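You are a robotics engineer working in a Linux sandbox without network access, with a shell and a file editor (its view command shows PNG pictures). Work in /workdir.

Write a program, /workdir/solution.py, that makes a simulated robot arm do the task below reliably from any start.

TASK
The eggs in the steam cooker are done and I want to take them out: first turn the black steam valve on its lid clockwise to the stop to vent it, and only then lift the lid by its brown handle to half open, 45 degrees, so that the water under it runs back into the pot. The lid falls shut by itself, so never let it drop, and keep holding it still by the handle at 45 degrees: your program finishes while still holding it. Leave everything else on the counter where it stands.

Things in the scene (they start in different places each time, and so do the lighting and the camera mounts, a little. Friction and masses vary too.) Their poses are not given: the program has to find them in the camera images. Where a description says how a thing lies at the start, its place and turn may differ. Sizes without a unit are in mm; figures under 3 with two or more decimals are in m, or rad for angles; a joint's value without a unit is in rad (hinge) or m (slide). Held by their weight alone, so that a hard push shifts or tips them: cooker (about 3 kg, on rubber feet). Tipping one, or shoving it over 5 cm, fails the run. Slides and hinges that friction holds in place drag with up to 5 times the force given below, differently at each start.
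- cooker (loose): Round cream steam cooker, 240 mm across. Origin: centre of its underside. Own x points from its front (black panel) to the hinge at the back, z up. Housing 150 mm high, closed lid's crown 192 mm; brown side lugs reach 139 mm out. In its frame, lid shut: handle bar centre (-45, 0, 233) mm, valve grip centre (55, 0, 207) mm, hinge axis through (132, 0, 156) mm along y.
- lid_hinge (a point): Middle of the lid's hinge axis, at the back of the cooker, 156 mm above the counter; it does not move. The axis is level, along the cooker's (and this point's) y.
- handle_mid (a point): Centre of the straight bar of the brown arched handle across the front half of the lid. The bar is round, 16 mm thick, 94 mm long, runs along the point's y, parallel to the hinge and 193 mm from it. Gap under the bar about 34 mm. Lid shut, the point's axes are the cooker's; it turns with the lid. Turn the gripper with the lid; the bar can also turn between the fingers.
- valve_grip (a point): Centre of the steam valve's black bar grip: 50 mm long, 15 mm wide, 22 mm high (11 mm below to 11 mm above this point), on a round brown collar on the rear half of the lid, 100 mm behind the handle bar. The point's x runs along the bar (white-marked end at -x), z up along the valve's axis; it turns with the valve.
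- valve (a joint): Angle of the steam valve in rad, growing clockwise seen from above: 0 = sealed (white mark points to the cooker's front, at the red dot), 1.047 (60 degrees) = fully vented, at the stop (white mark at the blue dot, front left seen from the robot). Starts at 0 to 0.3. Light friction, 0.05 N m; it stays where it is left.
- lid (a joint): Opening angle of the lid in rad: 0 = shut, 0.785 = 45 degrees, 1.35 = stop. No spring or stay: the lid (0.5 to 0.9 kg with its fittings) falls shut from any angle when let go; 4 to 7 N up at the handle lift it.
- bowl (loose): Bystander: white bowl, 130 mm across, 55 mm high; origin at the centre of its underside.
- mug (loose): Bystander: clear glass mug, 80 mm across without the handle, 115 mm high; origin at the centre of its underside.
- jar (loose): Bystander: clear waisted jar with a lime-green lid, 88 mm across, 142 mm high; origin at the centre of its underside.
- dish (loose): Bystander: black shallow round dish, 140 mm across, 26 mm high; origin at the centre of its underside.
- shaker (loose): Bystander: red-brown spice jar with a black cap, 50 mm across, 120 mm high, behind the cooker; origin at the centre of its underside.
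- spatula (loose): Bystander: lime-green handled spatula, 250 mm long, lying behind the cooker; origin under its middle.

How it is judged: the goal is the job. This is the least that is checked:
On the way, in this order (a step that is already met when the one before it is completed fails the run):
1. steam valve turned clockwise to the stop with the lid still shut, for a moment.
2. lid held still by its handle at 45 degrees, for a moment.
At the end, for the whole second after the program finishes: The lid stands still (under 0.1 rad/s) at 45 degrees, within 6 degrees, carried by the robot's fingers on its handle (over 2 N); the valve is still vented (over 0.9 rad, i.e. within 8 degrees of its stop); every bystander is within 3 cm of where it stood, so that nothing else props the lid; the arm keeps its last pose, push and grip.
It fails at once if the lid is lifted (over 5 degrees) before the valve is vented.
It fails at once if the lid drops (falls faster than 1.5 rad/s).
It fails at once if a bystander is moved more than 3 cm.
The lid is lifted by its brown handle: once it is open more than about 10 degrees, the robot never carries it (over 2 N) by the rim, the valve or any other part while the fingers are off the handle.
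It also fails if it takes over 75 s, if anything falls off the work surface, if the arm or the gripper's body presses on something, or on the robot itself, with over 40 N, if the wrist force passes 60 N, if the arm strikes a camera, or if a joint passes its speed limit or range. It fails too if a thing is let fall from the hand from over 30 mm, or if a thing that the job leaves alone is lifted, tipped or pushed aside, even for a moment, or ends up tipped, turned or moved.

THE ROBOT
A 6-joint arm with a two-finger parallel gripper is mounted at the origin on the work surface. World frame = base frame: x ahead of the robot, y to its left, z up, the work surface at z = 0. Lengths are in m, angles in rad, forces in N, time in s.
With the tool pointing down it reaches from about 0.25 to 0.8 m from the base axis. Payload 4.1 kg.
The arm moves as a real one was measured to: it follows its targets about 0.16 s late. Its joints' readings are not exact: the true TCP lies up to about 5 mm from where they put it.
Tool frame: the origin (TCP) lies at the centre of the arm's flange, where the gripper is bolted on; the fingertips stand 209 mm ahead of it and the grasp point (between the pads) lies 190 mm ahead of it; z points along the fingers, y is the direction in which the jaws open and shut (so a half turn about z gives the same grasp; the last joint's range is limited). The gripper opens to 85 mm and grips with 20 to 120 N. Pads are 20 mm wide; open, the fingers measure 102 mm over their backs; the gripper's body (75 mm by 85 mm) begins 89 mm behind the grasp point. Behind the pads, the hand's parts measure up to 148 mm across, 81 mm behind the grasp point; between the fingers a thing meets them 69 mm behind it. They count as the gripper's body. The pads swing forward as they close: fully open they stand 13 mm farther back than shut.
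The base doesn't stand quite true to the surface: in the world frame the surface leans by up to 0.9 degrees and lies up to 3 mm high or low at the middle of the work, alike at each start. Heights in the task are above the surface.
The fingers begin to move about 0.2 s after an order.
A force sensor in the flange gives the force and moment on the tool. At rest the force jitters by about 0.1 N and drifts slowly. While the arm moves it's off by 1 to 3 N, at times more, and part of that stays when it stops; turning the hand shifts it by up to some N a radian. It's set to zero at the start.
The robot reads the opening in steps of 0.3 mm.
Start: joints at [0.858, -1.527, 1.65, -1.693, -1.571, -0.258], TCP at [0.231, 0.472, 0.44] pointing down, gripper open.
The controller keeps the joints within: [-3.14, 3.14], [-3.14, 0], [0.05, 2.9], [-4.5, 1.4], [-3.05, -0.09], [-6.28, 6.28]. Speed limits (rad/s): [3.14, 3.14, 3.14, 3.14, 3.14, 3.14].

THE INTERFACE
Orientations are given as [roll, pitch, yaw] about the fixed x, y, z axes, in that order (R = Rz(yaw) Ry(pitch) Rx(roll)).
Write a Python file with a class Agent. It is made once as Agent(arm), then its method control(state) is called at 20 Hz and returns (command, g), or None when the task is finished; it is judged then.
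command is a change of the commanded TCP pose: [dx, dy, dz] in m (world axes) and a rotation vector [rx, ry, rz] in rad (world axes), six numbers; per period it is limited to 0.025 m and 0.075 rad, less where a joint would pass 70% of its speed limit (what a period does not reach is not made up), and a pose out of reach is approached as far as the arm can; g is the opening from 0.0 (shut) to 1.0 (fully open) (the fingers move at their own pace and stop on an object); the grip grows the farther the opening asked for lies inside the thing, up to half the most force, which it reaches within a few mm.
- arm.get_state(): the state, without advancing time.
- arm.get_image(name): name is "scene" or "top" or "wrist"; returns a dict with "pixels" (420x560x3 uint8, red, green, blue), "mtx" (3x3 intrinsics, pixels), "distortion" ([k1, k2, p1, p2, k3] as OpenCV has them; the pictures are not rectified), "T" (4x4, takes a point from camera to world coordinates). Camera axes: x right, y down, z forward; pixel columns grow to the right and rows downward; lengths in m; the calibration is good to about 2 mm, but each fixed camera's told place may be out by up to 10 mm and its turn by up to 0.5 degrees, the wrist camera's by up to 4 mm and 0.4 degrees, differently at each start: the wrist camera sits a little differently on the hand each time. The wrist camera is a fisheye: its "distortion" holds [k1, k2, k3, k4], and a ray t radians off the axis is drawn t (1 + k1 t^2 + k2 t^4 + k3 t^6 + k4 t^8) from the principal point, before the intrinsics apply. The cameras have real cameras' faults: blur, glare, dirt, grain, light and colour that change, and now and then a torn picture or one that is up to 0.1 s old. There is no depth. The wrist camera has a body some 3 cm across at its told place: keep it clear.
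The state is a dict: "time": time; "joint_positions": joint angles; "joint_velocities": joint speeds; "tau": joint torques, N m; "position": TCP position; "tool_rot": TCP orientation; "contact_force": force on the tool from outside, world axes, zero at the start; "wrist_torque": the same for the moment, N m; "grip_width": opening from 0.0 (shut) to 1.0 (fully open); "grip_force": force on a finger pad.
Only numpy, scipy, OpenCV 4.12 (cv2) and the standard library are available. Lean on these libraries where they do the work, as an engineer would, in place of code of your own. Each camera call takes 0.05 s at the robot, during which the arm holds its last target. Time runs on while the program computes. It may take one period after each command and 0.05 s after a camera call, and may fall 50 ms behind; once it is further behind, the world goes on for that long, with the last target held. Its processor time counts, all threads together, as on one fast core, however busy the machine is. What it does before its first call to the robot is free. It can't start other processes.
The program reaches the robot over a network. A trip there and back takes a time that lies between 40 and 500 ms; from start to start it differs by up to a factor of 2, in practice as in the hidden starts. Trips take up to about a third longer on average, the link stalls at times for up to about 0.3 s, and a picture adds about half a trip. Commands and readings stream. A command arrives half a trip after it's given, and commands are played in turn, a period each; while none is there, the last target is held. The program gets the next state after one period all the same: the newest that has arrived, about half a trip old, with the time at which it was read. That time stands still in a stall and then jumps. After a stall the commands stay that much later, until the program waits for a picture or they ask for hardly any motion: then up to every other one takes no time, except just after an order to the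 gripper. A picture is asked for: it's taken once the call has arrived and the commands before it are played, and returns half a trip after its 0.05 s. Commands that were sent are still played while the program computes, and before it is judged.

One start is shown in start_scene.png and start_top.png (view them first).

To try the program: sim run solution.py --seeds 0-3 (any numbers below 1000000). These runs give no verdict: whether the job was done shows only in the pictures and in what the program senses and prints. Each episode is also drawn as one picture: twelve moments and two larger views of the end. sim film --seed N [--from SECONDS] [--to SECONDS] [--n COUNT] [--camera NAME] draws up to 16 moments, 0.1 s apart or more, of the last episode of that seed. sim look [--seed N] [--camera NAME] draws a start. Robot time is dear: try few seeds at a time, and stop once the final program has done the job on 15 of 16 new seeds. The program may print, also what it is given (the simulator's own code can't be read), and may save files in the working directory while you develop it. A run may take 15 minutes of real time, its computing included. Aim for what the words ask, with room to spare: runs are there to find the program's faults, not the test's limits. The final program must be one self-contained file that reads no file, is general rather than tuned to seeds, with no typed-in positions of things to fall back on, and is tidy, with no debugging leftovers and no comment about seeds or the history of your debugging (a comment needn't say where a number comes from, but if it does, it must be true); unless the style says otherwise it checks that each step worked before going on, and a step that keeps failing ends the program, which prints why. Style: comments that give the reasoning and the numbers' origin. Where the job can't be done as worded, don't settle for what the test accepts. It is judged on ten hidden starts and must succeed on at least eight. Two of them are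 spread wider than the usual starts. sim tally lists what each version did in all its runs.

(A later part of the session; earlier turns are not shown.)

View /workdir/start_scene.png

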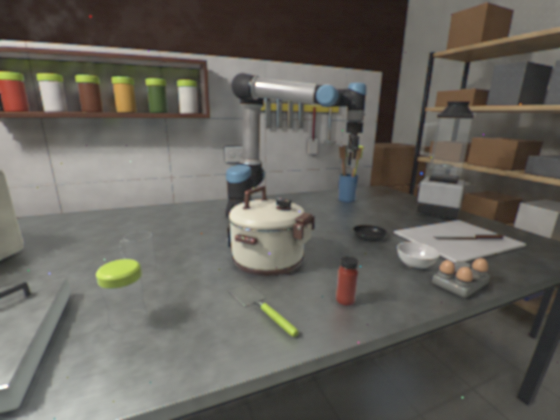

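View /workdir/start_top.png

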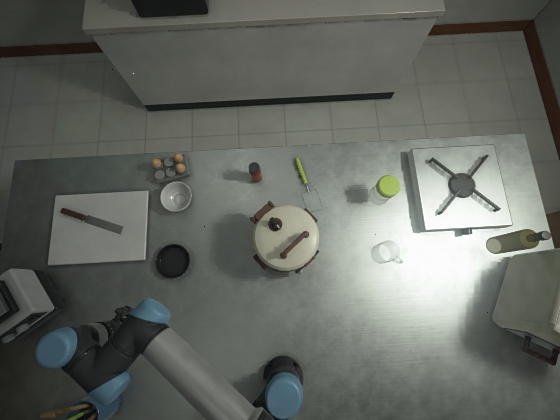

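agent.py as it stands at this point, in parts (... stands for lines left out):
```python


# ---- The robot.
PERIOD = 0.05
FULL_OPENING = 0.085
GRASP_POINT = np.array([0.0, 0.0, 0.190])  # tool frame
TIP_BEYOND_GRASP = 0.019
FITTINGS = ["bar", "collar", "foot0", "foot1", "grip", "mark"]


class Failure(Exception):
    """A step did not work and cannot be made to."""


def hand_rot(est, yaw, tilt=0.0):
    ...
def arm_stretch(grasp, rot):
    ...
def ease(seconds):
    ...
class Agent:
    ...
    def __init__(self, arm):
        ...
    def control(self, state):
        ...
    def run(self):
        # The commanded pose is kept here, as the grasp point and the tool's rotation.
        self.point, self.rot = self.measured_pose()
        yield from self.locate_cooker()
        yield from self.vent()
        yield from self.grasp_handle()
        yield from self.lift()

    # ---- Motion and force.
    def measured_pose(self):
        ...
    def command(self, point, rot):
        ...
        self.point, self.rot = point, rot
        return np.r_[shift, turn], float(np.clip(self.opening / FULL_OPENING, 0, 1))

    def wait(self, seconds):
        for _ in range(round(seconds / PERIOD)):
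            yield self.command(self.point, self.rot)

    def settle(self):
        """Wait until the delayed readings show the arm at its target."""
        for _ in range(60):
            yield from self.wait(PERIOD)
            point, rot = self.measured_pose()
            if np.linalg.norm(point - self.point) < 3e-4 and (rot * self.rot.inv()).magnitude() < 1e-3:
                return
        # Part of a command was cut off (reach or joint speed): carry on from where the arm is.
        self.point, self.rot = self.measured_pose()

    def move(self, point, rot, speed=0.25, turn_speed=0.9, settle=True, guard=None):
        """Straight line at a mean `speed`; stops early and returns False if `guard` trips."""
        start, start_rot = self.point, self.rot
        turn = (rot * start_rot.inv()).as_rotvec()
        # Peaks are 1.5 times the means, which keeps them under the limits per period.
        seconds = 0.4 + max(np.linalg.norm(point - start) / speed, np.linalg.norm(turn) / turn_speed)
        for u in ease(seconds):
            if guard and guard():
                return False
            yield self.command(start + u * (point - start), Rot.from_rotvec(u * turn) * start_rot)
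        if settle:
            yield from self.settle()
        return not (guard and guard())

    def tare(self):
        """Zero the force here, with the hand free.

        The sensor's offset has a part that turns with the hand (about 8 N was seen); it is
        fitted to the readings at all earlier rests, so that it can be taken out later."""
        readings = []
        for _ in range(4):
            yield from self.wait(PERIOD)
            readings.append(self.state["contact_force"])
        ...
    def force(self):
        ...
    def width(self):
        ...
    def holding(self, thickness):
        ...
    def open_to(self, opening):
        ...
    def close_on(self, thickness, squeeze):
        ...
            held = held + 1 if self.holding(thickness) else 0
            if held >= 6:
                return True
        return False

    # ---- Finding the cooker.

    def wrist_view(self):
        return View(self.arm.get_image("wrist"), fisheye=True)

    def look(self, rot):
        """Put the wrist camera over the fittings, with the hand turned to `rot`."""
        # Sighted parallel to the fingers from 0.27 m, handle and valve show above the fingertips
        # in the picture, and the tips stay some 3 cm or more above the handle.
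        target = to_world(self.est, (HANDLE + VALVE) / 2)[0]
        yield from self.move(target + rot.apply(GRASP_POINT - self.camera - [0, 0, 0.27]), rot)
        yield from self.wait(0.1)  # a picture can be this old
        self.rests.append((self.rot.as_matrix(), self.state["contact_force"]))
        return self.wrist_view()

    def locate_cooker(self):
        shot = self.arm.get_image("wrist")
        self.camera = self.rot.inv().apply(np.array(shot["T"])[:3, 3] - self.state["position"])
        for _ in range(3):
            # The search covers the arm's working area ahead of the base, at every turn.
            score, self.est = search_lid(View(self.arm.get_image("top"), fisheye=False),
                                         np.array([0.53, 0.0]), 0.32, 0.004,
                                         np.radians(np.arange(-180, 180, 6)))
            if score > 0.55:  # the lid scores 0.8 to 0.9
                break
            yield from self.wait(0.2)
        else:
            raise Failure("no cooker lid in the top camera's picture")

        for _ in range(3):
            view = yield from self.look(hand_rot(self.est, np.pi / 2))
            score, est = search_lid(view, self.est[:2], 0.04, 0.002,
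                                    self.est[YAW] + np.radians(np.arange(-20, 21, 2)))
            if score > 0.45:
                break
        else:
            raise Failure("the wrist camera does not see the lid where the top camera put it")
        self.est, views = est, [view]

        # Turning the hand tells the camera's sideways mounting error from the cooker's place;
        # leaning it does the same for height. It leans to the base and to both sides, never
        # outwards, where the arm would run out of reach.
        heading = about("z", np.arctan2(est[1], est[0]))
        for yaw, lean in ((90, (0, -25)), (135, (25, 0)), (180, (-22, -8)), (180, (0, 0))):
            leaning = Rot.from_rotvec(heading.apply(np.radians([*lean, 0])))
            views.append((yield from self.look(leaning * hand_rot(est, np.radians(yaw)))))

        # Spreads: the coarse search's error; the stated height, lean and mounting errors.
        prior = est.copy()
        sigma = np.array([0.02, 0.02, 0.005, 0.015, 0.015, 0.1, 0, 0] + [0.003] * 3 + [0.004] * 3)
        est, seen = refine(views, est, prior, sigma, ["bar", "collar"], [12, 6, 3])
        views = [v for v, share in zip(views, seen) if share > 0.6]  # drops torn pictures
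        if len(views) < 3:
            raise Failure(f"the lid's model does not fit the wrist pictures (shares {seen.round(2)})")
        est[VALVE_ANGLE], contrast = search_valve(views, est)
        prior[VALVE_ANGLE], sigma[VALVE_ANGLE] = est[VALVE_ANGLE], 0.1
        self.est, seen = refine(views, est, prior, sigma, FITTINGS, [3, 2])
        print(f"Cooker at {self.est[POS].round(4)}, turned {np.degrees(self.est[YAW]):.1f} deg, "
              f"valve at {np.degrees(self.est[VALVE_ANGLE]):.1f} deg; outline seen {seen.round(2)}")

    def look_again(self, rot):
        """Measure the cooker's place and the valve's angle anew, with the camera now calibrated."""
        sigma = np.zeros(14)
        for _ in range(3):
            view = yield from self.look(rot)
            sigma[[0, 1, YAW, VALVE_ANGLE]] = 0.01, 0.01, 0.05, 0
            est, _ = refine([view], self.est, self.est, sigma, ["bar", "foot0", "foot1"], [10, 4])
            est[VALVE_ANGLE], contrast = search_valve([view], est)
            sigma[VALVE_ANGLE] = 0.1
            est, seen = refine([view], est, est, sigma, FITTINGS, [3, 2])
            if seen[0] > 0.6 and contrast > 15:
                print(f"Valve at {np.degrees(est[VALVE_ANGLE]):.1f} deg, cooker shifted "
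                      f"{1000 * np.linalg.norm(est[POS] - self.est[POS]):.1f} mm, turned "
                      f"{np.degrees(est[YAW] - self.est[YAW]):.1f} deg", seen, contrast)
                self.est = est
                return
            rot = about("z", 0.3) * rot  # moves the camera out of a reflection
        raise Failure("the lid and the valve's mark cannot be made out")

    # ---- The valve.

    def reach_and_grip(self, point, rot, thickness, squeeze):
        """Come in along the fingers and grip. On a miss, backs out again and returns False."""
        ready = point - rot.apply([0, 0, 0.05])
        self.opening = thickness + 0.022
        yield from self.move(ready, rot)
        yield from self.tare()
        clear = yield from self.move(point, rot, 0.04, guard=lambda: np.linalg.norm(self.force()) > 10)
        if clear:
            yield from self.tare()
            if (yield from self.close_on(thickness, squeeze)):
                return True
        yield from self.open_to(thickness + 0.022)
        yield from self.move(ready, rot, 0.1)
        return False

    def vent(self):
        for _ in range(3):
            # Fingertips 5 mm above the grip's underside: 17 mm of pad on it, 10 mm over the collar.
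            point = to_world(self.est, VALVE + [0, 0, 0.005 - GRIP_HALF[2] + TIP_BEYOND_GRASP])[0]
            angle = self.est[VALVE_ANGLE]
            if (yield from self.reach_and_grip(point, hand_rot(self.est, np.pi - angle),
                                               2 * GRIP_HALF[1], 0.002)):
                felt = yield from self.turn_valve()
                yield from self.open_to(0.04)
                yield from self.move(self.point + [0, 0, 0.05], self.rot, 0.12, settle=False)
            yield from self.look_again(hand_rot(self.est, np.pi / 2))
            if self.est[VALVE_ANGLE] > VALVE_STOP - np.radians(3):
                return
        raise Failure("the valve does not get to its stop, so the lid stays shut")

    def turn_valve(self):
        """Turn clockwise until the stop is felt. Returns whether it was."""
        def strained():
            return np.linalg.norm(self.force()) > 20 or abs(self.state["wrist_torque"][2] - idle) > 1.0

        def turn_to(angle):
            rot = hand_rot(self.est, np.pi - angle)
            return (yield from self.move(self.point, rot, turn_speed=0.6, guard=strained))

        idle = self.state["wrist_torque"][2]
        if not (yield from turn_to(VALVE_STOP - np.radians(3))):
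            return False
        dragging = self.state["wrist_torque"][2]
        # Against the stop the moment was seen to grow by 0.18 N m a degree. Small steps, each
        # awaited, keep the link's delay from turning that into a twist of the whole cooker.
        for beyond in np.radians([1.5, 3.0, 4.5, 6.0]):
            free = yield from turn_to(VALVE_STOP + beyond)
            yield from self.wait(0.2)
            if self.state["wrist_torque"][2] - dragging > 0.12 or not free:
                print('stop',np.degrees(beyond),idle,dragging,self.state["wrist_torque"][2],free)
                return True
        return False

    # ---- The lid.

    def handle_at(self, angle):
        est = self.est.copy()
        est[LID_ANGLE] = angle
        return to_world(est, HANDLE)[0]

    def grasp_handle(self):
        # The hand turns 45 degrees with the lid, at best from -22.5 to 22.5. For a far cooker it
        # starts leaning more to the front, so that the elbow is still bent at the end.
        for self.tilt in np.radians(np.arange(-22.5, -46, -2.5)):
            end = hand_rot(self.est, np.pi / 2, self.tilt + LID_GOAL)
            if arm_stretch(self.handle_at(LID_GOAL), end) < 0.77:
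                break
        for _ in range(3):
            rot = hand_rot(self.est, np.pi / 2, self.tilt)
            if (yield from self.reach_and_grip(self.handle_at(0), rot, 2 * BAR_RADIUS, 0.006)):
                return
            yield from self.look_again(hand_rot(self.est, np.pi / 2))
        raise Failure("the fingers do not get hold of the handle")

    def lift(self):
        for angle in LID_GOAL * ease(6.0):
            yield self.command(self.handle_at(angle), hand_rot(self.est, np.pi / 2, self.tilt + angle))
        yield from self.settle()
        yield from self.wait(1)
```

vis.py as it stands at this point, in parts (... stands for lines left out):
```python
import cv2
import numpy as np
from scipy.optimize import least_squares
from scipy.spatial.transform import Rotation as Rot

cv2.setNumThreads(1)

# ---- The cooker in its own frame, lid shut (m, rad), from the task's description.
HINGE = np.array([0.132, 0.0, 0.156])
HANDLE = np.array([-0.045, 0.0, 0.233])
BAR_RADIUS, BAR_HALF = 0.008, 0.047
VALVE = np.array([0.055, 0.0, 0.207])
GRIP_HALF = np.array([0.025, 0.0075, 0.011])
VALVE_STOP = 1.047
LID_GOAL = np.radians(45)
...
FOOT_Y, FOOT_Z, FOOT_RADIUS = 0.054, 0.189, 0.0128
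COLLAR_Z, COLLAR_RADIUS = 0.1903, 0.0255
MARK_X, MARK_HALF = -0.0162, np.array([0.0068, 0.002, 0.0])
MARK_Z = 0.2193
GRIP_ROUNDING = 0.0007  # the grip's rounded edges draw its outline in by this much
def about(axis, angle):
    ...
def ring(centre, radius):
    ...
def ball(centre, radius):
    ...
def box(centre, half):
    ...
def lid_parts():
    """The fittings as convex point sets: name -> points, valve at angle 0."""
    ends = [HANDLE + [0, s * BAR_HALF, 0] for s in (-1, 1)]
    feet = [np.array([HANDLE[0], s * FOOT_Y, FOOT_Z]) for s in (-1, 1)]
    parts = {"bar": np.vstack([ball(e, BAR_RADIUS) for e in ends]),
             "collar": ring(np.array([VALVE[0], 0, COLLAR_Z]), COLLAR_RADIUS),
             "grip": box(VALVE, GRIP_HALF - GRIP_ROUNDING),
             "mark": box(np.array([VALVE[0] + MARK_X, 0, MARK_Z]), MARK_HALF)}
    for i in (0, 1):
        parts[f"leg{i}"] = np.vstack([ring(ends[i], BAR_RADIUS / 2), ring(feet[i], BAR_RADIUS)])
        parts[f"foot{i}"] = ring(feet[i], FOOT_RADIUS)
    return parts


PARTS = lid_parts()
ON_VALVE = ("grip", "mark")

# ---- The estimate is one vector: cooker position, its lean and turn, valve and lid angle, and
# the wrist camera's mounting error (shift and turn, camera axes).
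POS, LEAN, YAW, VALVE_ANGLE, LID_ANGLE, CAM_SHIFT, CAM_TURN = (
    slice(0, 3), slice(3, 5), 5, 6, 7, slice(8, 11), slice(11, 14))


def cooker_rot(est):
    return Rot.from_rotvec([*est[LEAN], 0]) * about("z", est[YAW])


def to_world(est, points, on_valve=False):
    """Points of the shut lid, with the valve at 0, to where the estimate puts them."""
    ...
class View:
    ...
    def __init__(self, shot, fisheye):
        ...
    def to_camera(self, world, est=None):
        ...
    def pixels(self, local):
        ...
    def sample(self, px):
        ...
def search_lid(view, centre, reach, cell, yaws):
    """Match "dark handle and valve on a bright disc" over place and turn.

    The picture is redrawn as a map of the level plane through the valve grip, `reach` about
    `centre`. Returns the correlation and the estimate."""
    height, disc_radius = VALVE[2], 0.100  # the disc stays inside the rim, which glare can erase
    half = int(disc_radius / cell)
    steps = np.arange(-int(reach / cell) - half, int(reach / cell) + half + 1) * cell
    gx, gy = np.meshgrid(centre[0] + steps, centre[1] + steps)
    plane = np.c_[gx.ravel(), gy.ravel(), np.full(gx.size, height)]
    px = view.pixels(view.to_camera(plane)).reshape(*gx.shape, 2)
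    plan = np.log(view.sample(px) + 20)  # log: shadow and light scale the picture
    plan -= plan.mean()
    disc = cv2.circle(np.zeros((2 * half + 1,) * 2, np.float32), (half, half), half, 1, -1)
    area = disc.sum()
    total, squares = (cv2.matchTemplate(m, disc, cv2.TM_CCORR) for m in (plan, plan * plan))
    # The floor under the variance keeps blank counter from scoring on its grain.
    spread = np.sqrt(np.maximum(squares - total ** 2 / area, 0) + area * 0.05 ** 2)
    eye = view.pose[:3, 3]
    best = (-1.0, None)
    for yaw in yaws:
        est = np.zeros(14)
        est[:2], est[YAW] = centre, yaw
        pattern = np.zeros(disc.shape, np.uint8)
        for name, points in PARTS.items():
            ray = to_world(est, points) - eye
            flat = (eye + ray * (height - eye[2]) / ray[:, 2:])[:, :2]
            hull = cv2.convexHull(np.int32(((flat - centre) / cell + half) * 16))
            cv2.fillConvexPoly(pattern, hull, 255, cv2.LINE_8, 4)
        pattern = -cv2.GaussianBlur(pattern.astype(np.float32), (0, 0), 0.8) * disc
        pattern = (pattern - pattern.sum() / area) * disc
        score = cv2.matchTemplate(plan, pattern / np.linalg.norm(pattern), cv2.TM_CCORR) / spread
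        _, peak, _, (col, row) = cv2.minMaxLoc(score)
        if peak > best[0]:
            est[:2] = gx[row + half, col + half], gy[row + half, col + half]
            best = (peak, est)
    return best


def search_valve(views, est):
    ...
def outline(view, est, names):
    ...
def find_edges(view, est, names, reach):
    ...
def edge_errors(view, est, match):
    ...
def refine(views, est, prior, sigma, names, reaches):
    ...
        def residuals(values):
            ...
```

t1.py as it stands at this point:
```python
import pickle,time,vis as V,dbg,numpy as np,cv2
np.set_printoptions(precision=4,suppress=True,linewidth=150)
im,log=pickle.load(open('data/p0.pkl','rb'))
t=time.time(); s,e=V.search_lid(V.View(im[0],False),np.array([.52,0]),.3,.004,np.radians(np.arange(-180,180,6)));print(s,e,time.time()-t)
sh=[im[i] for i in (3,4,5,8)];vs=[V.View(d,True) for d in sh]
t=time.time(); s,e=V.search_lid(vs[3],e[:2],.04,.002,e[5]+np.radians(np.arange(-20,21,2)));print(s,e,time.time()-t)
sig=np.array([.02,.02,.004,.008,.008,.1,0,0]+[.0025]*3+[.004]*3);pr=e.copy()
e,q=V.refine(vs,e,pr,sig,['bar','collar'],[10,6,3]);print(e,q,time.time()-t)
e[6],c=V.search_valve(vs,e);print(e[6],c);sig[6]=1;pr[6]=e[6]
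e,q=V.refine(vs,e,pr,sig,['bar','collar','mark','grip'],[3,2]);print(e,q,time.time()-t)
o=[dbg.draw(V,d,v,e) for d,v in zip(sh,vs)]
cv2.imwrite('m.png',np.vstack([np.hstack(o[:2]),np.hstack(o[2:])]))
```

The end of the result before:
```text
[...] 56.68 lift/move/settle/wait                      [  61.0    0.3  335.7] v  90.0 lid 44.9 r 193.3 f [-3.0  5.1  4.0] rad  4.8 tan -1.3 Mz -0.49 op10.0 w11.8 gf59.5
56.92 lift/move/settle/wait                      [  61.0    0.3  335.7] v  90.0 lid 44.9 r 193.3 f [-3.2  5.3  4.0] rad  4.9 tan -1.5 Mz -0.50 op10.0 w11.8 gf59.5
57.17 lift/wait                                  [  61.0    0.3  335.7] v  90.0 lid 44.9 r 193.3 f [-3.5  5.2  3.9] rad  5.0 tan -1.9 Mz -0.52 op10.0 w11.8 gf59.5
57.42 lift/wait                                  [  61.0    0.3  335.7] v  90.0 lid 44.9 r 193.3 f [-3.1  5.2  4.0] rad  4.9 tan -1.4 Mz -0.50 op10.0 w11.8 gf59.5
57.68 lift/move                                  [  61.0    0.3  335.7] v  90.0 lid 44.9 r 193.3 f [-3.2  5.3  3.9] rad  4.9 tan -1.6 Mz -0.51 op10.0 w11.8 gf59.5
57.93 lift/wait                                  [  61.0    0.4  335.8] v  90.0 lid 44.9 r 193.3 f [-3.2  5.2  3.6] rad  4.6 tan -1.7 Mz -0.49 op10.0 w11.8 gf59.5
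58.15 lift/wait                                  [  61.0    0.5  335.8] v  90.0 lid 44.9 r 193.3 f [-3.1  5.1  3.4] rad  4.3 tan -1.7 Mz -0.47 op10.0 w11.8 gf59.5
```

```bash
cd /workdir; cat > t3.py <<'E'
import pickle,sys,vis as V,dbg,numpy as np,cv2
np.set_printoptions(precision=4,suppress=True,linewidth=150)
im,log=pickle.load(open(sys.argv[1],'rb'))
e=log[-1]['est'].copy();e[7]=np.pi/4
d=im[-2];v=V.View(d,True)
cv2.imwrite('m.png',np.hstack([dbg.draw(V,d,v,e,2,420),cv2.resize(im[-1]['pixels'][...,::-1],None,fx=2,fy=2)]))
E
python3 t3.py data/r_844878.pkl
```

View /workdir/m.png

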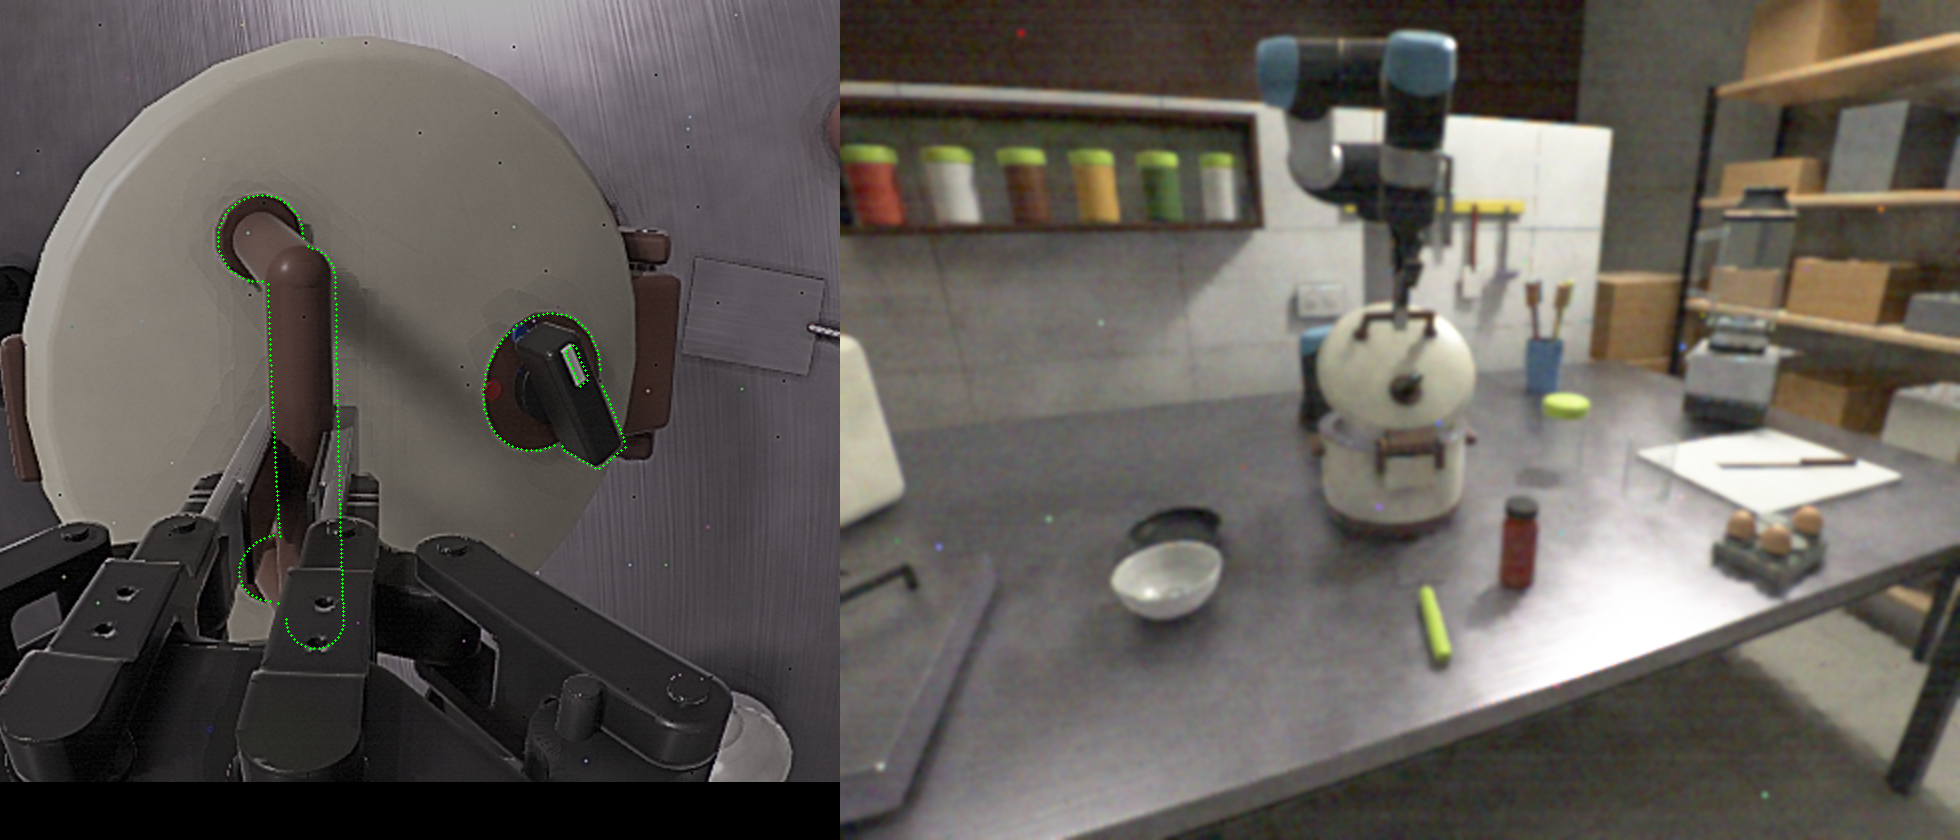

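```bash
cd /workdir; python3 - <<'E'
s=open('agent.py').read()
def cut(a,b,new):
    global s
    i=s.index(a); j=s.index(b,i) if b else len(s); s=s[:i]+new+s[j:]
cut("    def settle(","    def tare(",'''    def settle(self):
        """Wait until the delayed readings show the arm at its target."""
        for _ in range(60):
            yield from self.wait(PERIOD)
            point, rot = self.measured_pose()
            gap, turn = np.linalg.norm(point - self.point), (rot * self.rot.inv()).magnitude()
            slack = 5 if self.state["grip_force"] > 1 else 1  # a loaded arm gives a little
            if gap < slack * 3e-4 and turn < slack * 1e-3:
                return
        if gap > 0.005 or turn > 0.02:
            # Part of a command was cut off (reach or joint speed): go on from where the arm is.
            self.point, self.rot = point, rot

    def move(self, point, rot, speed=0.25, turn_speed=0.9, settle=True, guard=None):
        """Straight line at the given mean speeds. Stops and returns False if `guard` trips."""
        start, start_rot = self.point, self.rot
        turn = (rot * start_rot.inv()).as_rotvec()
        # Peaks are 1.5 times the means, which keeps them under the limits per period.
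        seconds = 0.4 + max(np.linalg.norm(point - start) / speed, np.linalg.norm(turn) / turn_speed)
        for u in ease(seconds):
            if guard and guard():
                return False
            yield self.command(start + u * (point - start), Rot.from_rotvec(u * turn) * start_rot)
        if settle:
            yield from self.settle()
        return not (guard and guard())

''')
cut("    def wrist_view(",None,'''    def wrist_view(self):
        yield from self.wait(0.1)  # a picture can be this old
        return View(self.arm.get_image("wrist"), fisheye=True)

    def look(self, yaw, lean=(0, 0)):
        """Picture the fittings from above. In degrees: the hand's `yaw` on the cooker, and its
        `lean` (flange to the right, flange away from the base) as seen from the robot."""
        heading = about("z", np.arctan2(self.est[1], self.est[0]))
        rot = Rot.from_rotvec(heading.apply(np.radians([*lean, 0]))) * hand_rot(self.est, np.radians(yaw))
        # Sighted parallel to the fingers from 0.27 m, handle and valve show above the fingertips
        # in the picture, and the tips stay clear above the handle.
        target = to_world(self.est, (HANDLE + VALVE) / 2)[0]
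        yield from self.move(target + rot.apply(GRASP_POINT - self.camera - [0, 0, 0.27]), rot)
        view = yield from self.wrist_view()
        self.rests.append((self.rot.as_matrix(), self.state["contact_force"]))
        return view

    def locate_cooker(self):
        lens = np.array(self.arm.get_image("wrist")["T"])[:3, 3]
        self.camera = self.rot.inv().apply(lens - self.state["position"])  # tool frame
        for _ in range(3):
            # The search covers the arm's working area ahead of the base, at every turn.
            view = View(self.arm.get_image("top"), fisheye=False)
            score, self.est = search_lid(view, np.array([0.53, 0.0]), 0.32, 0.004,
                                         np.radians(np.arange(-180, 180, 6)))
            if score > LID_SCORE:
                break
            yield from self.wait(0.2)
        else:
            raise Failure("no cooker lid in the top camera's picture")
        for lean in ((0, 0), (10, 0), (-10, 0)):  # a new angle escapes a reflection
            if (yield from self.survey(lean)):
                return
        raise Failure("the lid's model does not fit the wrist camera's pictures")

    def survey(self, first_lean):
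        """Measure cooker, valve and the wrist camera's mount from five sides. True if it fits."""
        views = [(yield from self.look(90, first_lean))]
        score, est = search_lid(views[0], self.est[:2], 0.06, 0.002,
                                self.est[YAW] + np.radians(np.arange(-20, 21, 2)))
        if score < LID_SCORE:
            return False
        self.est = est
        # Turning the hand tells the camera's sideways mounting error from the cooker's place;
        # leaning it does the same for height. It leans to the base and to both sides, never
        # outwards, where the arm would run out of reach.
        for yaw, lean in ((90, (0, -22)), (135, (25, 0)), (180, (-22, -8)), (180, (0, 0))):
            views.append((yield from self.look(yaw, lean)))

        # Spreads: generous for what the search gave, else about the errors the task states.
        prior, sigma = est.copy(), np.zeros(SIZE)
        sigma[POS], sigma[LEAN], sigma[YAW] = (0.02, 0.02, 0.005), 0.015, 0.1
        sigma[CAM_SHIFT], sigma[CAM_TURN] = 0.003, 0.004
        est, seen = refine(views, est, prior, sigma, ["bar", "collar"], [12, 6, 3])
        views = [v for v, share in zip(views, seen) if share > OUTLINE_SHARE]  # drops torn ones
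        if len(views) < 3:
            return False
        est[VALVE_ANGLE], contrast = search_valve(views, est)
        if contrast < MARK_CONTRAST:
            return False
        prior[VALVE_ANGLE], sigma[VALVE_ANGLE] = est[VALVE_ANGLE], 0.1
        self.est, seen = refine(views, est, prior, sigma, FITTINGS, [3, 2])
        print(f"Cooker at {self.est[POS].round(3)} m, turned {np.degrees(self.est[YAW]):.1f} deg; "
              f"valve at {np.degrees(self.est[VALVE_ANGLE]):.1f} deg; outline seen {seen.round(2)}")
        return True

    def look_again(self):
        """Measure the cooker's place and the valve anew, the camera's mount now being known.

        Returns whether they could be seen."""
        for lean in ((0, 0), (15, 0), (-15, -10)):
            view = yield from self.look(90, lean)
            sigma = np.zeros(SIZE)
            sigma[:2], sigma[YAW] = 0.01, 0.05
            est, _ = refine([view], self.est, self.est, sigma, ["bar", "foot0", "foot1"], [10, 4])
            est[VALVE_ANGLE], contrast = search_valve([view], est)
            sigma[VALVE_ANGLE] = 0.1
            est, seen = refine([view], est, est, sigma, FITTINGS, [3, 2])
            if seen[0] > OUTLINE_SHARE and contrast > MARK_CONTRAST:
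                print(f"Valve seen at {np.degrees(est[VALVE_ANGLE]):.1f} deg; cooker shifted "
                      f"{1000 * np.linalg.norm(est[POS] - self.est[POS]):.1f} mm")
                self.est = est
                return True
        return False

    # ---- The valve.

    def reach_and_grip(self, point, rot, thickness, squeeze):
        """Come in along the fingers and grip. On a miss, backs out again and returns False."""
        ready = point - rot.apply([0, 0, 0.05])
        self.opening = thickness + 2 * JAW_CLEARANCE
        yield from self.move(ready, rot)
        yield from self.tare()
        # 10 N is well over the 1 to 3 N that motion alone puts on the sensor.
        if (yield from self.move(point, rot, 0.04, guard=lambda: np.linalg.norm(self.force()) > 10)):
            yield from self.tare()
            if (yield from self.close_on(thickness, squeeze)):
                return True
        print("Missed the grip; backing out")
        yield from self.open_to(thickness + 2 * JAW_CLEARANCE)
        yield from self.move(ready, rot, 0.1)
        return False

    def vent(self):
        for _ in range(3):
            # Fingertips 5 mm above the grip's underside: 17 mm of pad on it, 10 mm over the collar.
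            point = to_world(self.est, VALVE + [0, 0, 0.005 - GRIP_HALF[2] + TIP_BEYOND_GRASP])[0]
            rot = hand_rot(self.est, np.pi - self.est[VALVE_ANGLE])
            felt = False
            # A 2 mm squeeze gives about 22 N: enough for the valve, and it yields at the stop.
            if (yield from self.reach_and_grip(point, rot, 2 * GRIP_HALF[1], 0.002)):
                felt = yield from self.turn_valve()
                print("Valve's stop felt" if felt else "Valve's stop not felt")
                yield from self.open_to(2 * (GRIP_HALF[1] + JAW_CLEARANCE))
                # Straight up until the fingertips are higher than the handle.
                yield from self.move(self.point + [0, 0, 0.05], self.rot, 0.12, settle=False)
            # The picture decides; the feel of the stop does only if the mark cannot be seen.
            seen = yield from self.look_again()
            if (self.est[VALVE_ANGLE] > VALVE_STOP - np.radians(3)) if seen else felt:
                return
        raise Failure("the valve does not get to its stop, so the lid stays shut")

    def turn_valve(self):
        """Turn clockwise until the stop is felt. Returns whether it was."""
        def moment():
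            return self.state["wrist_torque"][2]

        def strained():
            # The valve drags with 0.25 N m at most; the limits stay short of moving the cooker.
            return np.linalg.norm(self.force()) > 20 or abs(moment() - idle) > 1.0

        def turn_to(angle):
            rot = hand_rot(self.est, np.pi - angle)
            return (yield from self.move(self.point, rot, turn_speed=0.6, guard=strained))

        idle = moment()
        if not (yield from turn_to(VALVE_STOP - np.radians(3))):
            return False
        dragging = moment()
        # Against the stop the moment was seen to grow by 0.18 N m a degree. Small steps, each
        # awaited, keep the link's delay from turning that into a twist of the whole cooker.
        for beyond in np.radians([1.5, 3.0, 4.5, 6.0]):
            free = yield from turn_to(VALVE_STOP + beyond)
            yield from self.wait(0.2)
            if moment() - dragging > 0.12:
                return True
            if not free:
                break
        return False

    # ---- The lid.

    def handle_at(self, angle):
        est = self.est.copy()
        est[LID_ANGLE] = angle
        return to_world(est, HANDLE)[0]

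    def grasp_handle(self):
        # The hand turns 45 degrees with the lid, at best from -22.5 to 22.5. For a far cooker it
        # starts leaning more to the front, so that the elbow is still bent at the end.
        for tilt in np.radians(np.arange(-22.5, -46, -2.5)):
            end = hand_rot(self.est, np.pi / 2, tilt + LID_GOAL)
            if arm_stretch(self.handle_at(LID_GOAL), end) < 0.77:
                break
        self.tilt = tilt
        for _ in range(3):
            # A 6 mm squeeze gives about 59 N, eight times what lifting the lid takes.
            rot = hand_rot(self.est, np.pi / 2, tilt)
            if (yield from self.reach_and_grip(self.handle_at(0), rot, 2 * BAR_RADIUS, 0.006)):
                return
            yield from self.look_again()
        raise Failure("the fingers do not get hold of the handle")

    def lift(self):
        """Swing the handle about the hinge, giving way in the two directions it cannot move in.

        On any failure the program ends with the fingers shut, so that it never lets the lid go."""
        hinge = cooker_rot(self.est).apply(HINGE) + self.est[POS]
        axis = cooker_rot(self.est).apply([0, 1, 0])
        # 6 s keeps the lid under 0.2 rad/s; the last 1.5 s at the goal let the forces even out.
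        angles = list(LID_GOAL * np.r_[ease(6.0), np.ones(30)])
        give, angle, strained = np.zeros(2), 0.0, 0
        while angles:
            if not self.holding(2 * BAR_RADIUS):
                raise Failure("the handle is no longer between the fingers")
            force = self.force()
            if np.linalg.norm(force) < 18:  # well short of the cooker's 29 N weight
                angle = angles.pop(0)
            else:
                strained += 1
                if strained * PERIOD > 5:
                    raise Failure(f"the lid resists at {np.degrees(angle):.0f} deg; holding it there")
            handle = self.handle_at(angle)
            ways = np.array([(handle - hinge) / np.linalg.norm(handle - hinge), axis])
            # The hand keeps a 4 N pull away from the hinge, so that the lid hangs from it instead
            # of being pushed. The grip was measured at 8 N/mm, so 0.06 mm/s per N relaxes a strain
            # in 2 s: stable even with a second's delay in the loop.
            give = np.clip(give + 6e-5 * PERIOD * (ways @ force + [4.0, 0]), -0.008, 0.008)
            yield self.command(handle + give @ ways, hand_rot(self.est, np.pi / 2, self.tilt + angle))
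        yield from self.settle()

    def check_and_hold(self):
        """Confirm lid and valve in the wrist picture, from the parts that the hand doesn't hide."""
        self.est[LID_ANGLE], self.est[VALVE_ANGLE] = LID_GOAL, VALVE_STOP
        sigma = np.zeros(SIZE)
        sigma[LID_ANGLE] = sigma[VALVE_ANGLE] = 0.1
        for _ in range(3):
            yield from self.wait(0.5)
            view = yield from self.wrist_view()
            est, seen = refine([view], self.est, self.est, sigma,
                               ["collar", "foot1", "grip", "mark"], [8, 4, 2])
            lid, valve = np.degrees(est[[LID_ANGLE, VALVE_ANGLE]])
            report = f"lid at {lid:.1f} deg, valve at {valve:.1f} deg, outline seen {seen[0]:.2f}"
            if (seen[0] > OUTLINE_SHARE and self.holding(2 * BAR_RADIUS)
                    and abs(lid - np.degrees(LID_GOAL)) < 3 and valve > np.degrees(VALVE_STOP) - 5):
                print(f"Done, holding the handle: {report}")
                return
        raise Failure(f"could not confirm the result ({report}); keeping the grip")
''')
s=s.replace("        yield from self.lift()\n","        yield from self.lift()\n        yield from self.check_and_hold()\n")
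s=s.replace('''FITTINGS = ["bar", "collar", "foot0", "foot1", "grip", "mark"]
''','''JAW_CLEARANCE = 0.011  # on each side of a part, while the open fingers come in
''')
open('agent.py','w').write(s)
v=open('vis.py').read()
v='''"""Vent a steam cooker's valve, then lift its lid to 45 degrees by the handle and hold it there.

1. The top camera finds the lid roughly. Five wrist pictures then fix the cooker's pose, the
   valve's angle and the wrist camera's own mounting error, by fitting the fittings' outline.
2. The valve is turned until the wrist feels its stop, and is checked in a picture.
3. The handle is gripped and swung about the hinge; a last picture checks the result.
"""
'''+v
v=v.replace('''ON_VALVE = ("grip", "mark")
''','''ON_VALVE = ("grip", "mark")
FITTINGS = ["bar", "collar", "foot0", "foot1", "grip", "mark"]  # the legs only hide other parts

# What counts as seen, each well under what trial pictures gave.
LID_SCORE = 0.5  # correlation with the lid's pattern; about 0.8 in trials
OUTLINE_SHARE = 0.6  # share of the outline that lies on an edge; over 0.9 in trials
MARK_CONTRAST = 15  # grey levels by which the white mark stands out; over 60 in trials
''').replace("slice(8, 11), slice(11, 14))\n","slice(8, 11), slice(11, 14))\nSIZE = 14\n").replace("np.zeros(14)","np.zeros(SIZE)").replace("cv2.setNumThreads(1)","cv2.setNumThreads(1)  # all threads' time is charged, so more would gain nothing")
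open('vis.py','w').write(v)
E
cat vis.py agent.py > solution.py
cat > kin.py <<'E'
# kinematic dry run over a wide spread, perception stubbed
import numpy as np, itertools, solution as S, io, contextlib
from scipy.spatial.transform import Rotation as Rot
def fk(q):
    T=np.diag([-1.,-1,1,1]);Ts=[]
    for t,d,a,al in zip(q,[.1625,0,0,.1333,.0997,.0996],[0,-.425,-.3922,0,0,0],[np.pi/2,0,0,np.pi/2,-np.pi/2,0]):
        Ts.append(T);c,s,ca,sa=np.cos(t),np.sin(t),np.cos(al),np.sin(al)
        T=T@np.array([[c,-s*ca,s*sa,a*c],[s,c*ca,-c*sa,a*s],[0,sa,ca,d],[0,0,0,1]])
    return T,np.array([np.r_[np.cross(t[:3,2],T[:3,3]-t[:3,3]),t[:3,2]] for t in Ts]).T
for x,y,yaw in itertools.product((.42,.66),(-.15,.18),(-60,0,60)):
    e=np.zeros(14);e[:2]=x,y;e[5]=np.radians(yaw)
    S.search_lid=lambda *a:(1,e.copy());S.View=lambda *a,**k:0
    S.refine=lambda v,est,*a:(est.copy(),np.ones(len(v)));S.search_valve=lambda v,e:(.1 if len(v)>1 else 1.047,99)
    q=np.array([0.858,-1.527,1.65,-1.693,-1.571,-0.258]);T,_=fk(q);p=T[:3,3].copy();R=Rot.from_matrix(T[:3,:3])
    class A:
        def get_image(s,n): M=np.eye(4);M[:3,3]=p+R.apply([.072,.023,.021]);return {'T':M}
    a=S.Agent(A());a.holding=lambda t:True;Q=[];err=0;clear=1
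    with contextlib.redirect_stdout(io.StringIO()):
      for k in range(3000):
        r=a.control(dict(time=k*.05,position=p.copy(),tool_rot=R.as_euler('xyz'),contact_force=np.zeros(3),wrist_torque=np.zeros(3),grip_width=a.opening/.085,grip_force=0))
        if r is None:break
        assert np.linalg.norm(r[0][:3])<.025 and np.linalg.norm(r[0][3:])<.075,(k,r)
        p=p+r[0][:3];R=Rot.from_rotvec(r[0][3:])*R
        for i in range(3):
            T,J=fk(q);d=np.r_[p-T[:3,3],(R*Rot.from_matrix(T[:3,:3]).inv()).as_rotvec()];q=q+np.linalg.solve(J,d)
        err=max(err,abs(d).max());Q.append(q)
        g=a.job.gi_yieldfrom
        if g.__name__=='locate_cooker': clear=min(clear,min((p+R.apply([0,s*.05,.196]))[2] for s in(-1,1)) if np.hypot(*(a.point[:2]-e[:2]))<.15 else 1)
    Q=np.array(Q);print(x,y,yaw,'t',k*.05//1,'tilt',np.degrees(a.tilt).round(),'err %.0e'%err,'v',(abs(np.diff(Q,axis=0)).max()*20).round(2),Q.min(0).round(1),Q.max(0).round(1),'tipz',round(clear,3))
E
python3 kin.py
for s in $(seq 100 123); do sim look --seed $s --camera top; done | awk '{print $2}' > looks.txt
cat > t4.py <<'E'
import pickle,numpy as np,cv2,solution as V
im,_=pickle.load(open('data/p0.pkl','rb'));o=[]
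for f in open('looks.txt').read().split():
    d=dict(im[0],pixels=cv2.imread(f)[...,::-1]);v=V.View(d,False)
    s,e=V.search_lid(v,np.array([.53,0]),.32,.004,np.radians(np.arange(-180,180,6)));print(round(s,2),e[:2].round(2),np.degrees(e[5]).round())
    I=cv2.resize(cv2.imread(f),None,fx=2,fy=2)
    for p,c in zip(v.pixels(v.to_camera(V.to_world(e,np.array([V.HANDLE,V.VALVE])))),((0,255,0),(0,0,255))): cv2.circle(I,tuple(np.int32(p*2)),3,c,-1)
    o.append(I[320:620,410:710])
cv2.imwrite('m.png',np.vstack([np.hstack(o[i:i+6]) for i in range(0,24,6)]))
E
python3 t4.py
```

View /workdir/m.png

```text
0.42 -0.15 -60 t 31.0 tilt -22.0 err 1e-06 v 1.58 [-1.2 -2.3  1.2 -2.1 -1.9 -4.4] [ 0.9 -1.4  2.2 -1.  -1.2 -0.3] tipz 0.27
0.42 -0.15 0 t 31.0 tilt -22.0 err 7e-07 v 1.95 [-1.  -2.2  1.1 -1.9 -2.  -5.3] [ 0.9 -1.3  2.2 -1.  -1.2 -0.3] tipz 0.265
0.42 -0.15 60 t 32.0 tilt -22.0 err 6e-07 v 1.98 [-1.  -1.9  1.4 -1.9 -2.  -6.2] [ 0.9 -1.5  1.9 -1.3 -1.2 -0.3] tipz 0.277
0.42 0.18 -60 t 30.0 tilt -22.0 err 1e-06 v 1.54 [-0.4 -2.3  1.5 -1.8 -2.  -3.7] [ 0.9 -1.5  2.2 -1.2 -1.2 -0.3] tipz 0.275
0.42 0.18 0 t 31.0 tilt -22.0 err 7e-07 v 1.71 [-0.4 -2.2  1.1 -2.2 -1.9 -4.7] [ 0.9 -1.3  2.2 -1.  -1.2 -0.3] tipz 0.266
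0.42 0.18 60 t 32.0 tilt -22.0 err 1e-06 v 1.58 [-0.3 -2.   1.2 -1.9 -2.  -5.6] [ 0.9 -1.3  2.1 -1.1 -1.2 -0.3] tipz 0.271
0.66 -0.15 -60 t 32.0 tilt -45.0 err 3e-07 v 1.2 [-0.8 -1.8  0.7 -2.6 -2.2 -4.2] [ 0.9 -1.   1.9 -1.3 -1.2 -0.3] tipz 0.27
0.66 -0.15 0 t 32.0 tilt -45.0 err 2e-07 v 1.56 [-0.7 -1.7  0.6 -2.8 -2.  -5.1] [ 0.9 -0.9  2.1 -1.2 -1.1 -0.3] tipz 0.264
0.66 -0.15 60 t 32.0 tilt -32.0 err 4e-07 v 1.83 [-0.8 -1.7  0.5 -2.  -2.  -6.1] [ 0.9 -0.8  1.8 -1.1 -1.  -0.3] tipz 0.278
0.66 0.18 -60 t 31.0 tilt -35.0 err 4e-07 v 1.24 [-0.3 -1.6  0.7 -2.1 -2.2 -3.7] [ 0.9 -1.   1.8 -1.2 -1.2 -0.3] tipz 0.274
0.66 0.18 0 t 31.0 tilt -45.0 err 2e-07 v 1.69 [-0.2 -1.6  0.6 -2.9 -1.9 -4.7] [ 0.9 -0.9  2.1 -1.2 -1.2 -0.3] tipz 0.264
0.66 0.18 60 t 32.0 tilt -45.0 err 4e-07 v 1.57 [-0.4 -1.5  0.5 -2.2 -2.  -5.6] [ 0.9 -0.8  1.8 -1.1 -0.8 -0.3] tipz 0.275
0.87 [0.45 0.14] -12.0
0.89 [0.54 0.07] 30.0
0.84 [ 0.55 -0.02] -30.0
0.88 [ 0.59 -0.06] 48.0
0.89 [0.48 0.02] -30.0
0.8 [0.49 0.15] -6.0
0.88 [ 0.48 -0.1 ] 12.0
0.83 [ 0.48 -0.02] 6.0
0.78 [ 0.57 -0.08] 0.0
0.89 [0.57 0.02] -24.0
0.89 [0.49 0.02] 18.0
0.84 [ 0.56 -0.14] 18.0
0.84 [ 0.55 -0.01] -12.0
0.83 [ 0.5  -0.16] -12.0
0.85 [ 0.42 -0.21] 12.0
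0.79 [0.48 0.01] 24.0
0.88 [0.53 0.06] 6.0
0.88 [ 0.51 -0.05] 42.0
0.82 [0.55 0.11] -30.0
0.89 [0.55 0.09] -18.0
0.83 [ 0.5  -0.19] -18.0
0.86 [0.52 0.01] 6.0
0.89 [ 0.58 -0.1 ] -36.0
0.81 [ 0.51 -0.21] -30.0
```

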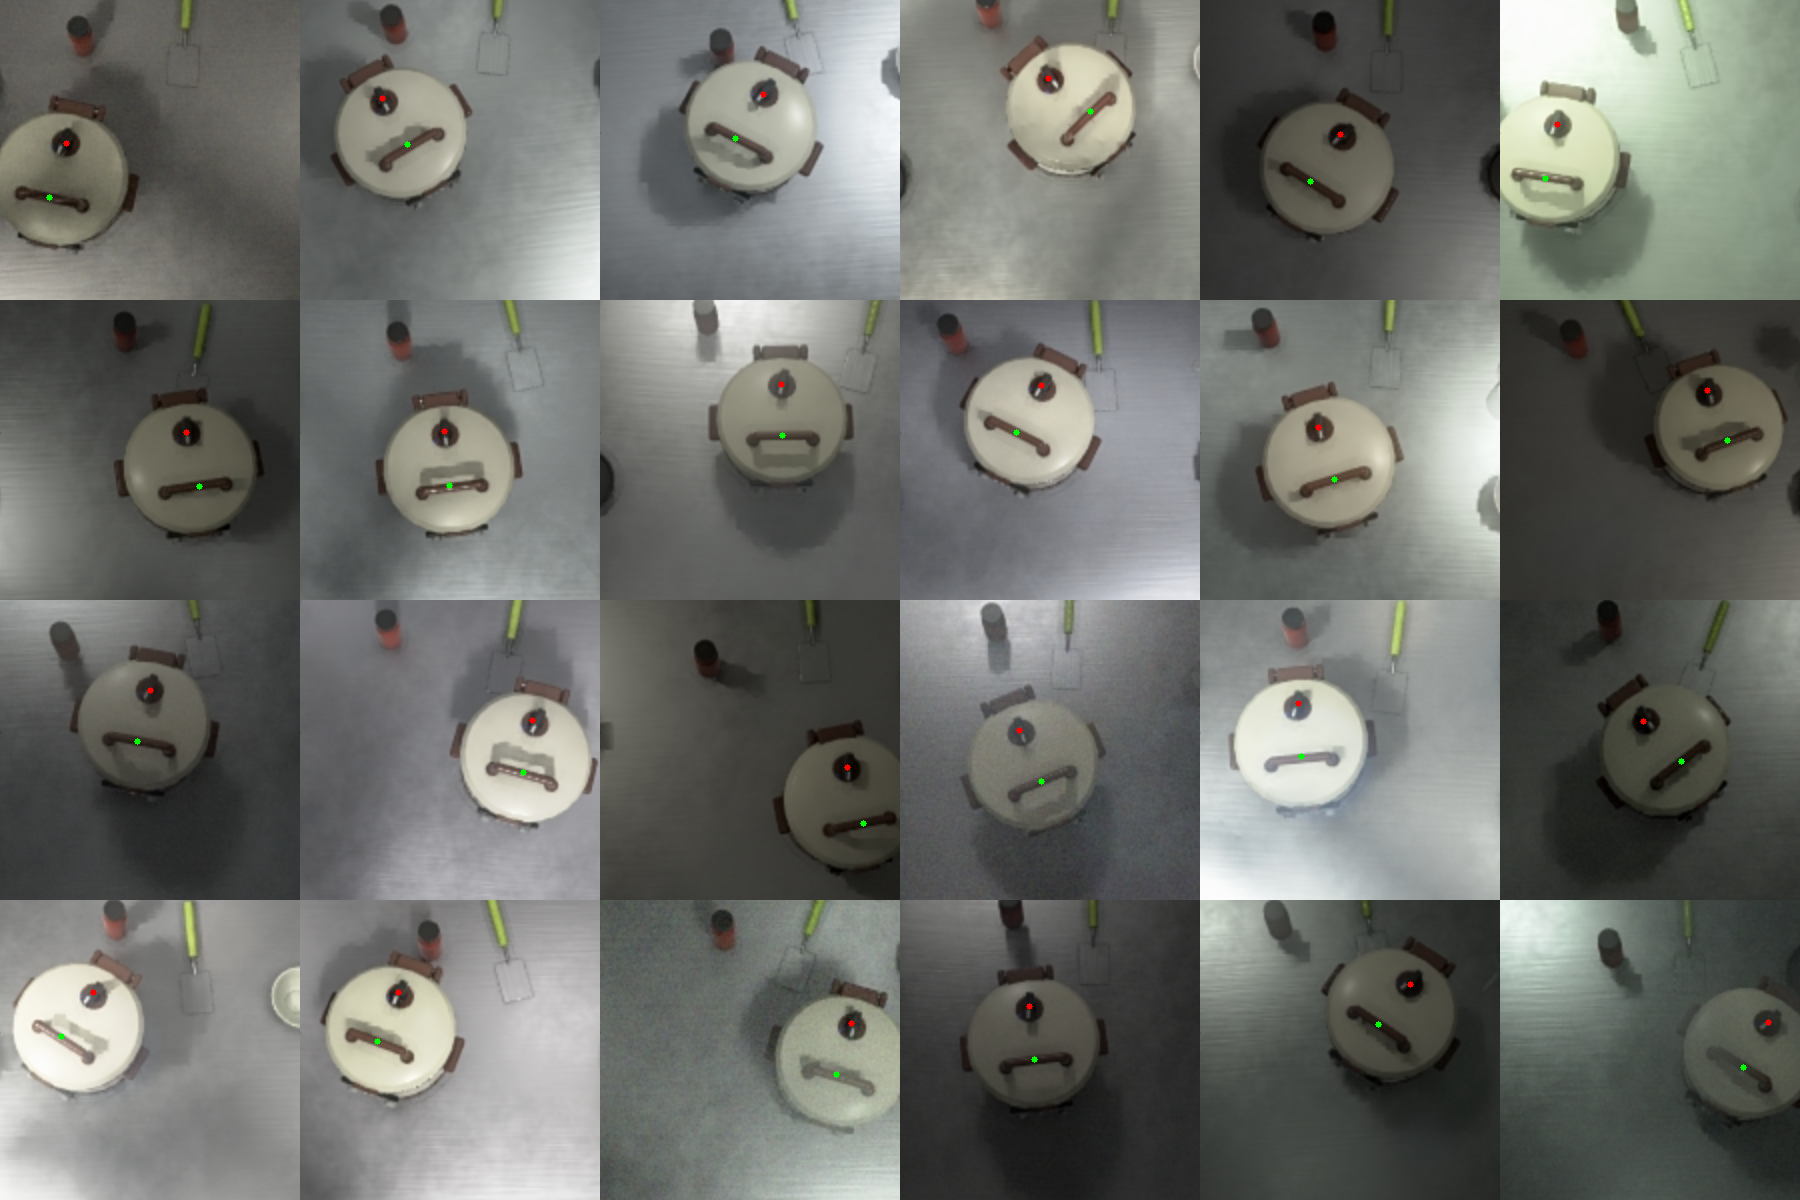

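```bash
cd /workdir; cat solution.py wrap.py > dev.py; sim run dev.py --seeds 103,105,114,122
```

```text
seed 103: ran (41.83 s, 0.61 s of it while the program computed)
  peaks (forces smoothed over 0.04 s; joint_speed as a share of its limit): {'wrist_N': 6.13, 'joint_speed': 0.39}
  printed:
    Cooker at [ 0.579 -0.061  0.001] m, turned 39.8 deg; valve at 10.8 deg; outline seen [0.9  0.97 0.91 0.93 0.96]
    Valve's stop felt
    Valve seen at 59.7 deg; cooker shifted 0.3 mm
    Done, holding the handle: lid at 44.6 deg, valve at 60.0 deg, outline seen 0.92
    data/r_6075788.pkl
seed 105: ran (41.64 s, 0.44 s of it while the program computed)
  peaks (forces smoothed over 0.04 s; joint_speed as a share of its limit): {'wrist_N': 7.53, 'joint_speed': 0.32}
  printed:
    Cooker at [ 0.48   0.159 -0.002] m, turned -7.1 deg; valve at 6.3 deg; outline seen [0.98 0.93 0.98 0.99 0.98]
    Valve's stop felt
    Valve seen at 60.5 deg; cooker shifted 0.0 mm
    Done, holding the handle: lid at 44.8 deg, valve at 59.8 deg, outline seen 0.91
    data/r_15914801.pkl
seed 114: ran (44.33 s, 0.44 s of it while the program computed)
  peaks (forces smoothed over 0.04 s; joint_speed as a share of its limit): {'wrist_N': 7.71, 'joint_speed': 0.41}
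  printed:
    Cooker at [ 0.412 -0.204  0.003] m, turned 6.8 deg; valve at 17.2 deg; outline seen [1.   0.99 0.98 0.97 0.99]
    Valve's stop felt
    Valve seen at 60.1 deg; cooker shifted 0.1 mm
    Done, holding the handle: lid at 44.5 deg, valve at 60.0 deg, outline seen 0.91
    data/r_20374119.pkl
seed 122: ran (42.36 s, 0.48 s of it while the program computed)
  peaks (forces smoothed over 0.04 s; joint_speed as a share of its limit): {'wrist_N': 6.96, 'joint_speed': 0.35}
  printed:
    Cooker at [ 0.563 -0.105  0.002] m, turned -37.7 deg; valve at 15.0 deg; outline seen [1.   1.   0.99 0.99 0.99]
    Valve's stop felt
    Valve seen at 60.4 deg; cooker shifted 0.1 mm
    Done, holding the handle: lid at 44.5 deg, valve at 59.8 deg, outline seen 0.90
    data/r_10485623.pkl
seed 103 drawn, picture: /workdir/pics/film_10_103.png
seed 105 drawn, picture: /workdir/pics/film_10_105.png
seed 114 drawn, picture: /workdir/pics/film_10_114.png
seed 122 drawn, picture: /workdir/pics/film_10_122.png
4 run
```

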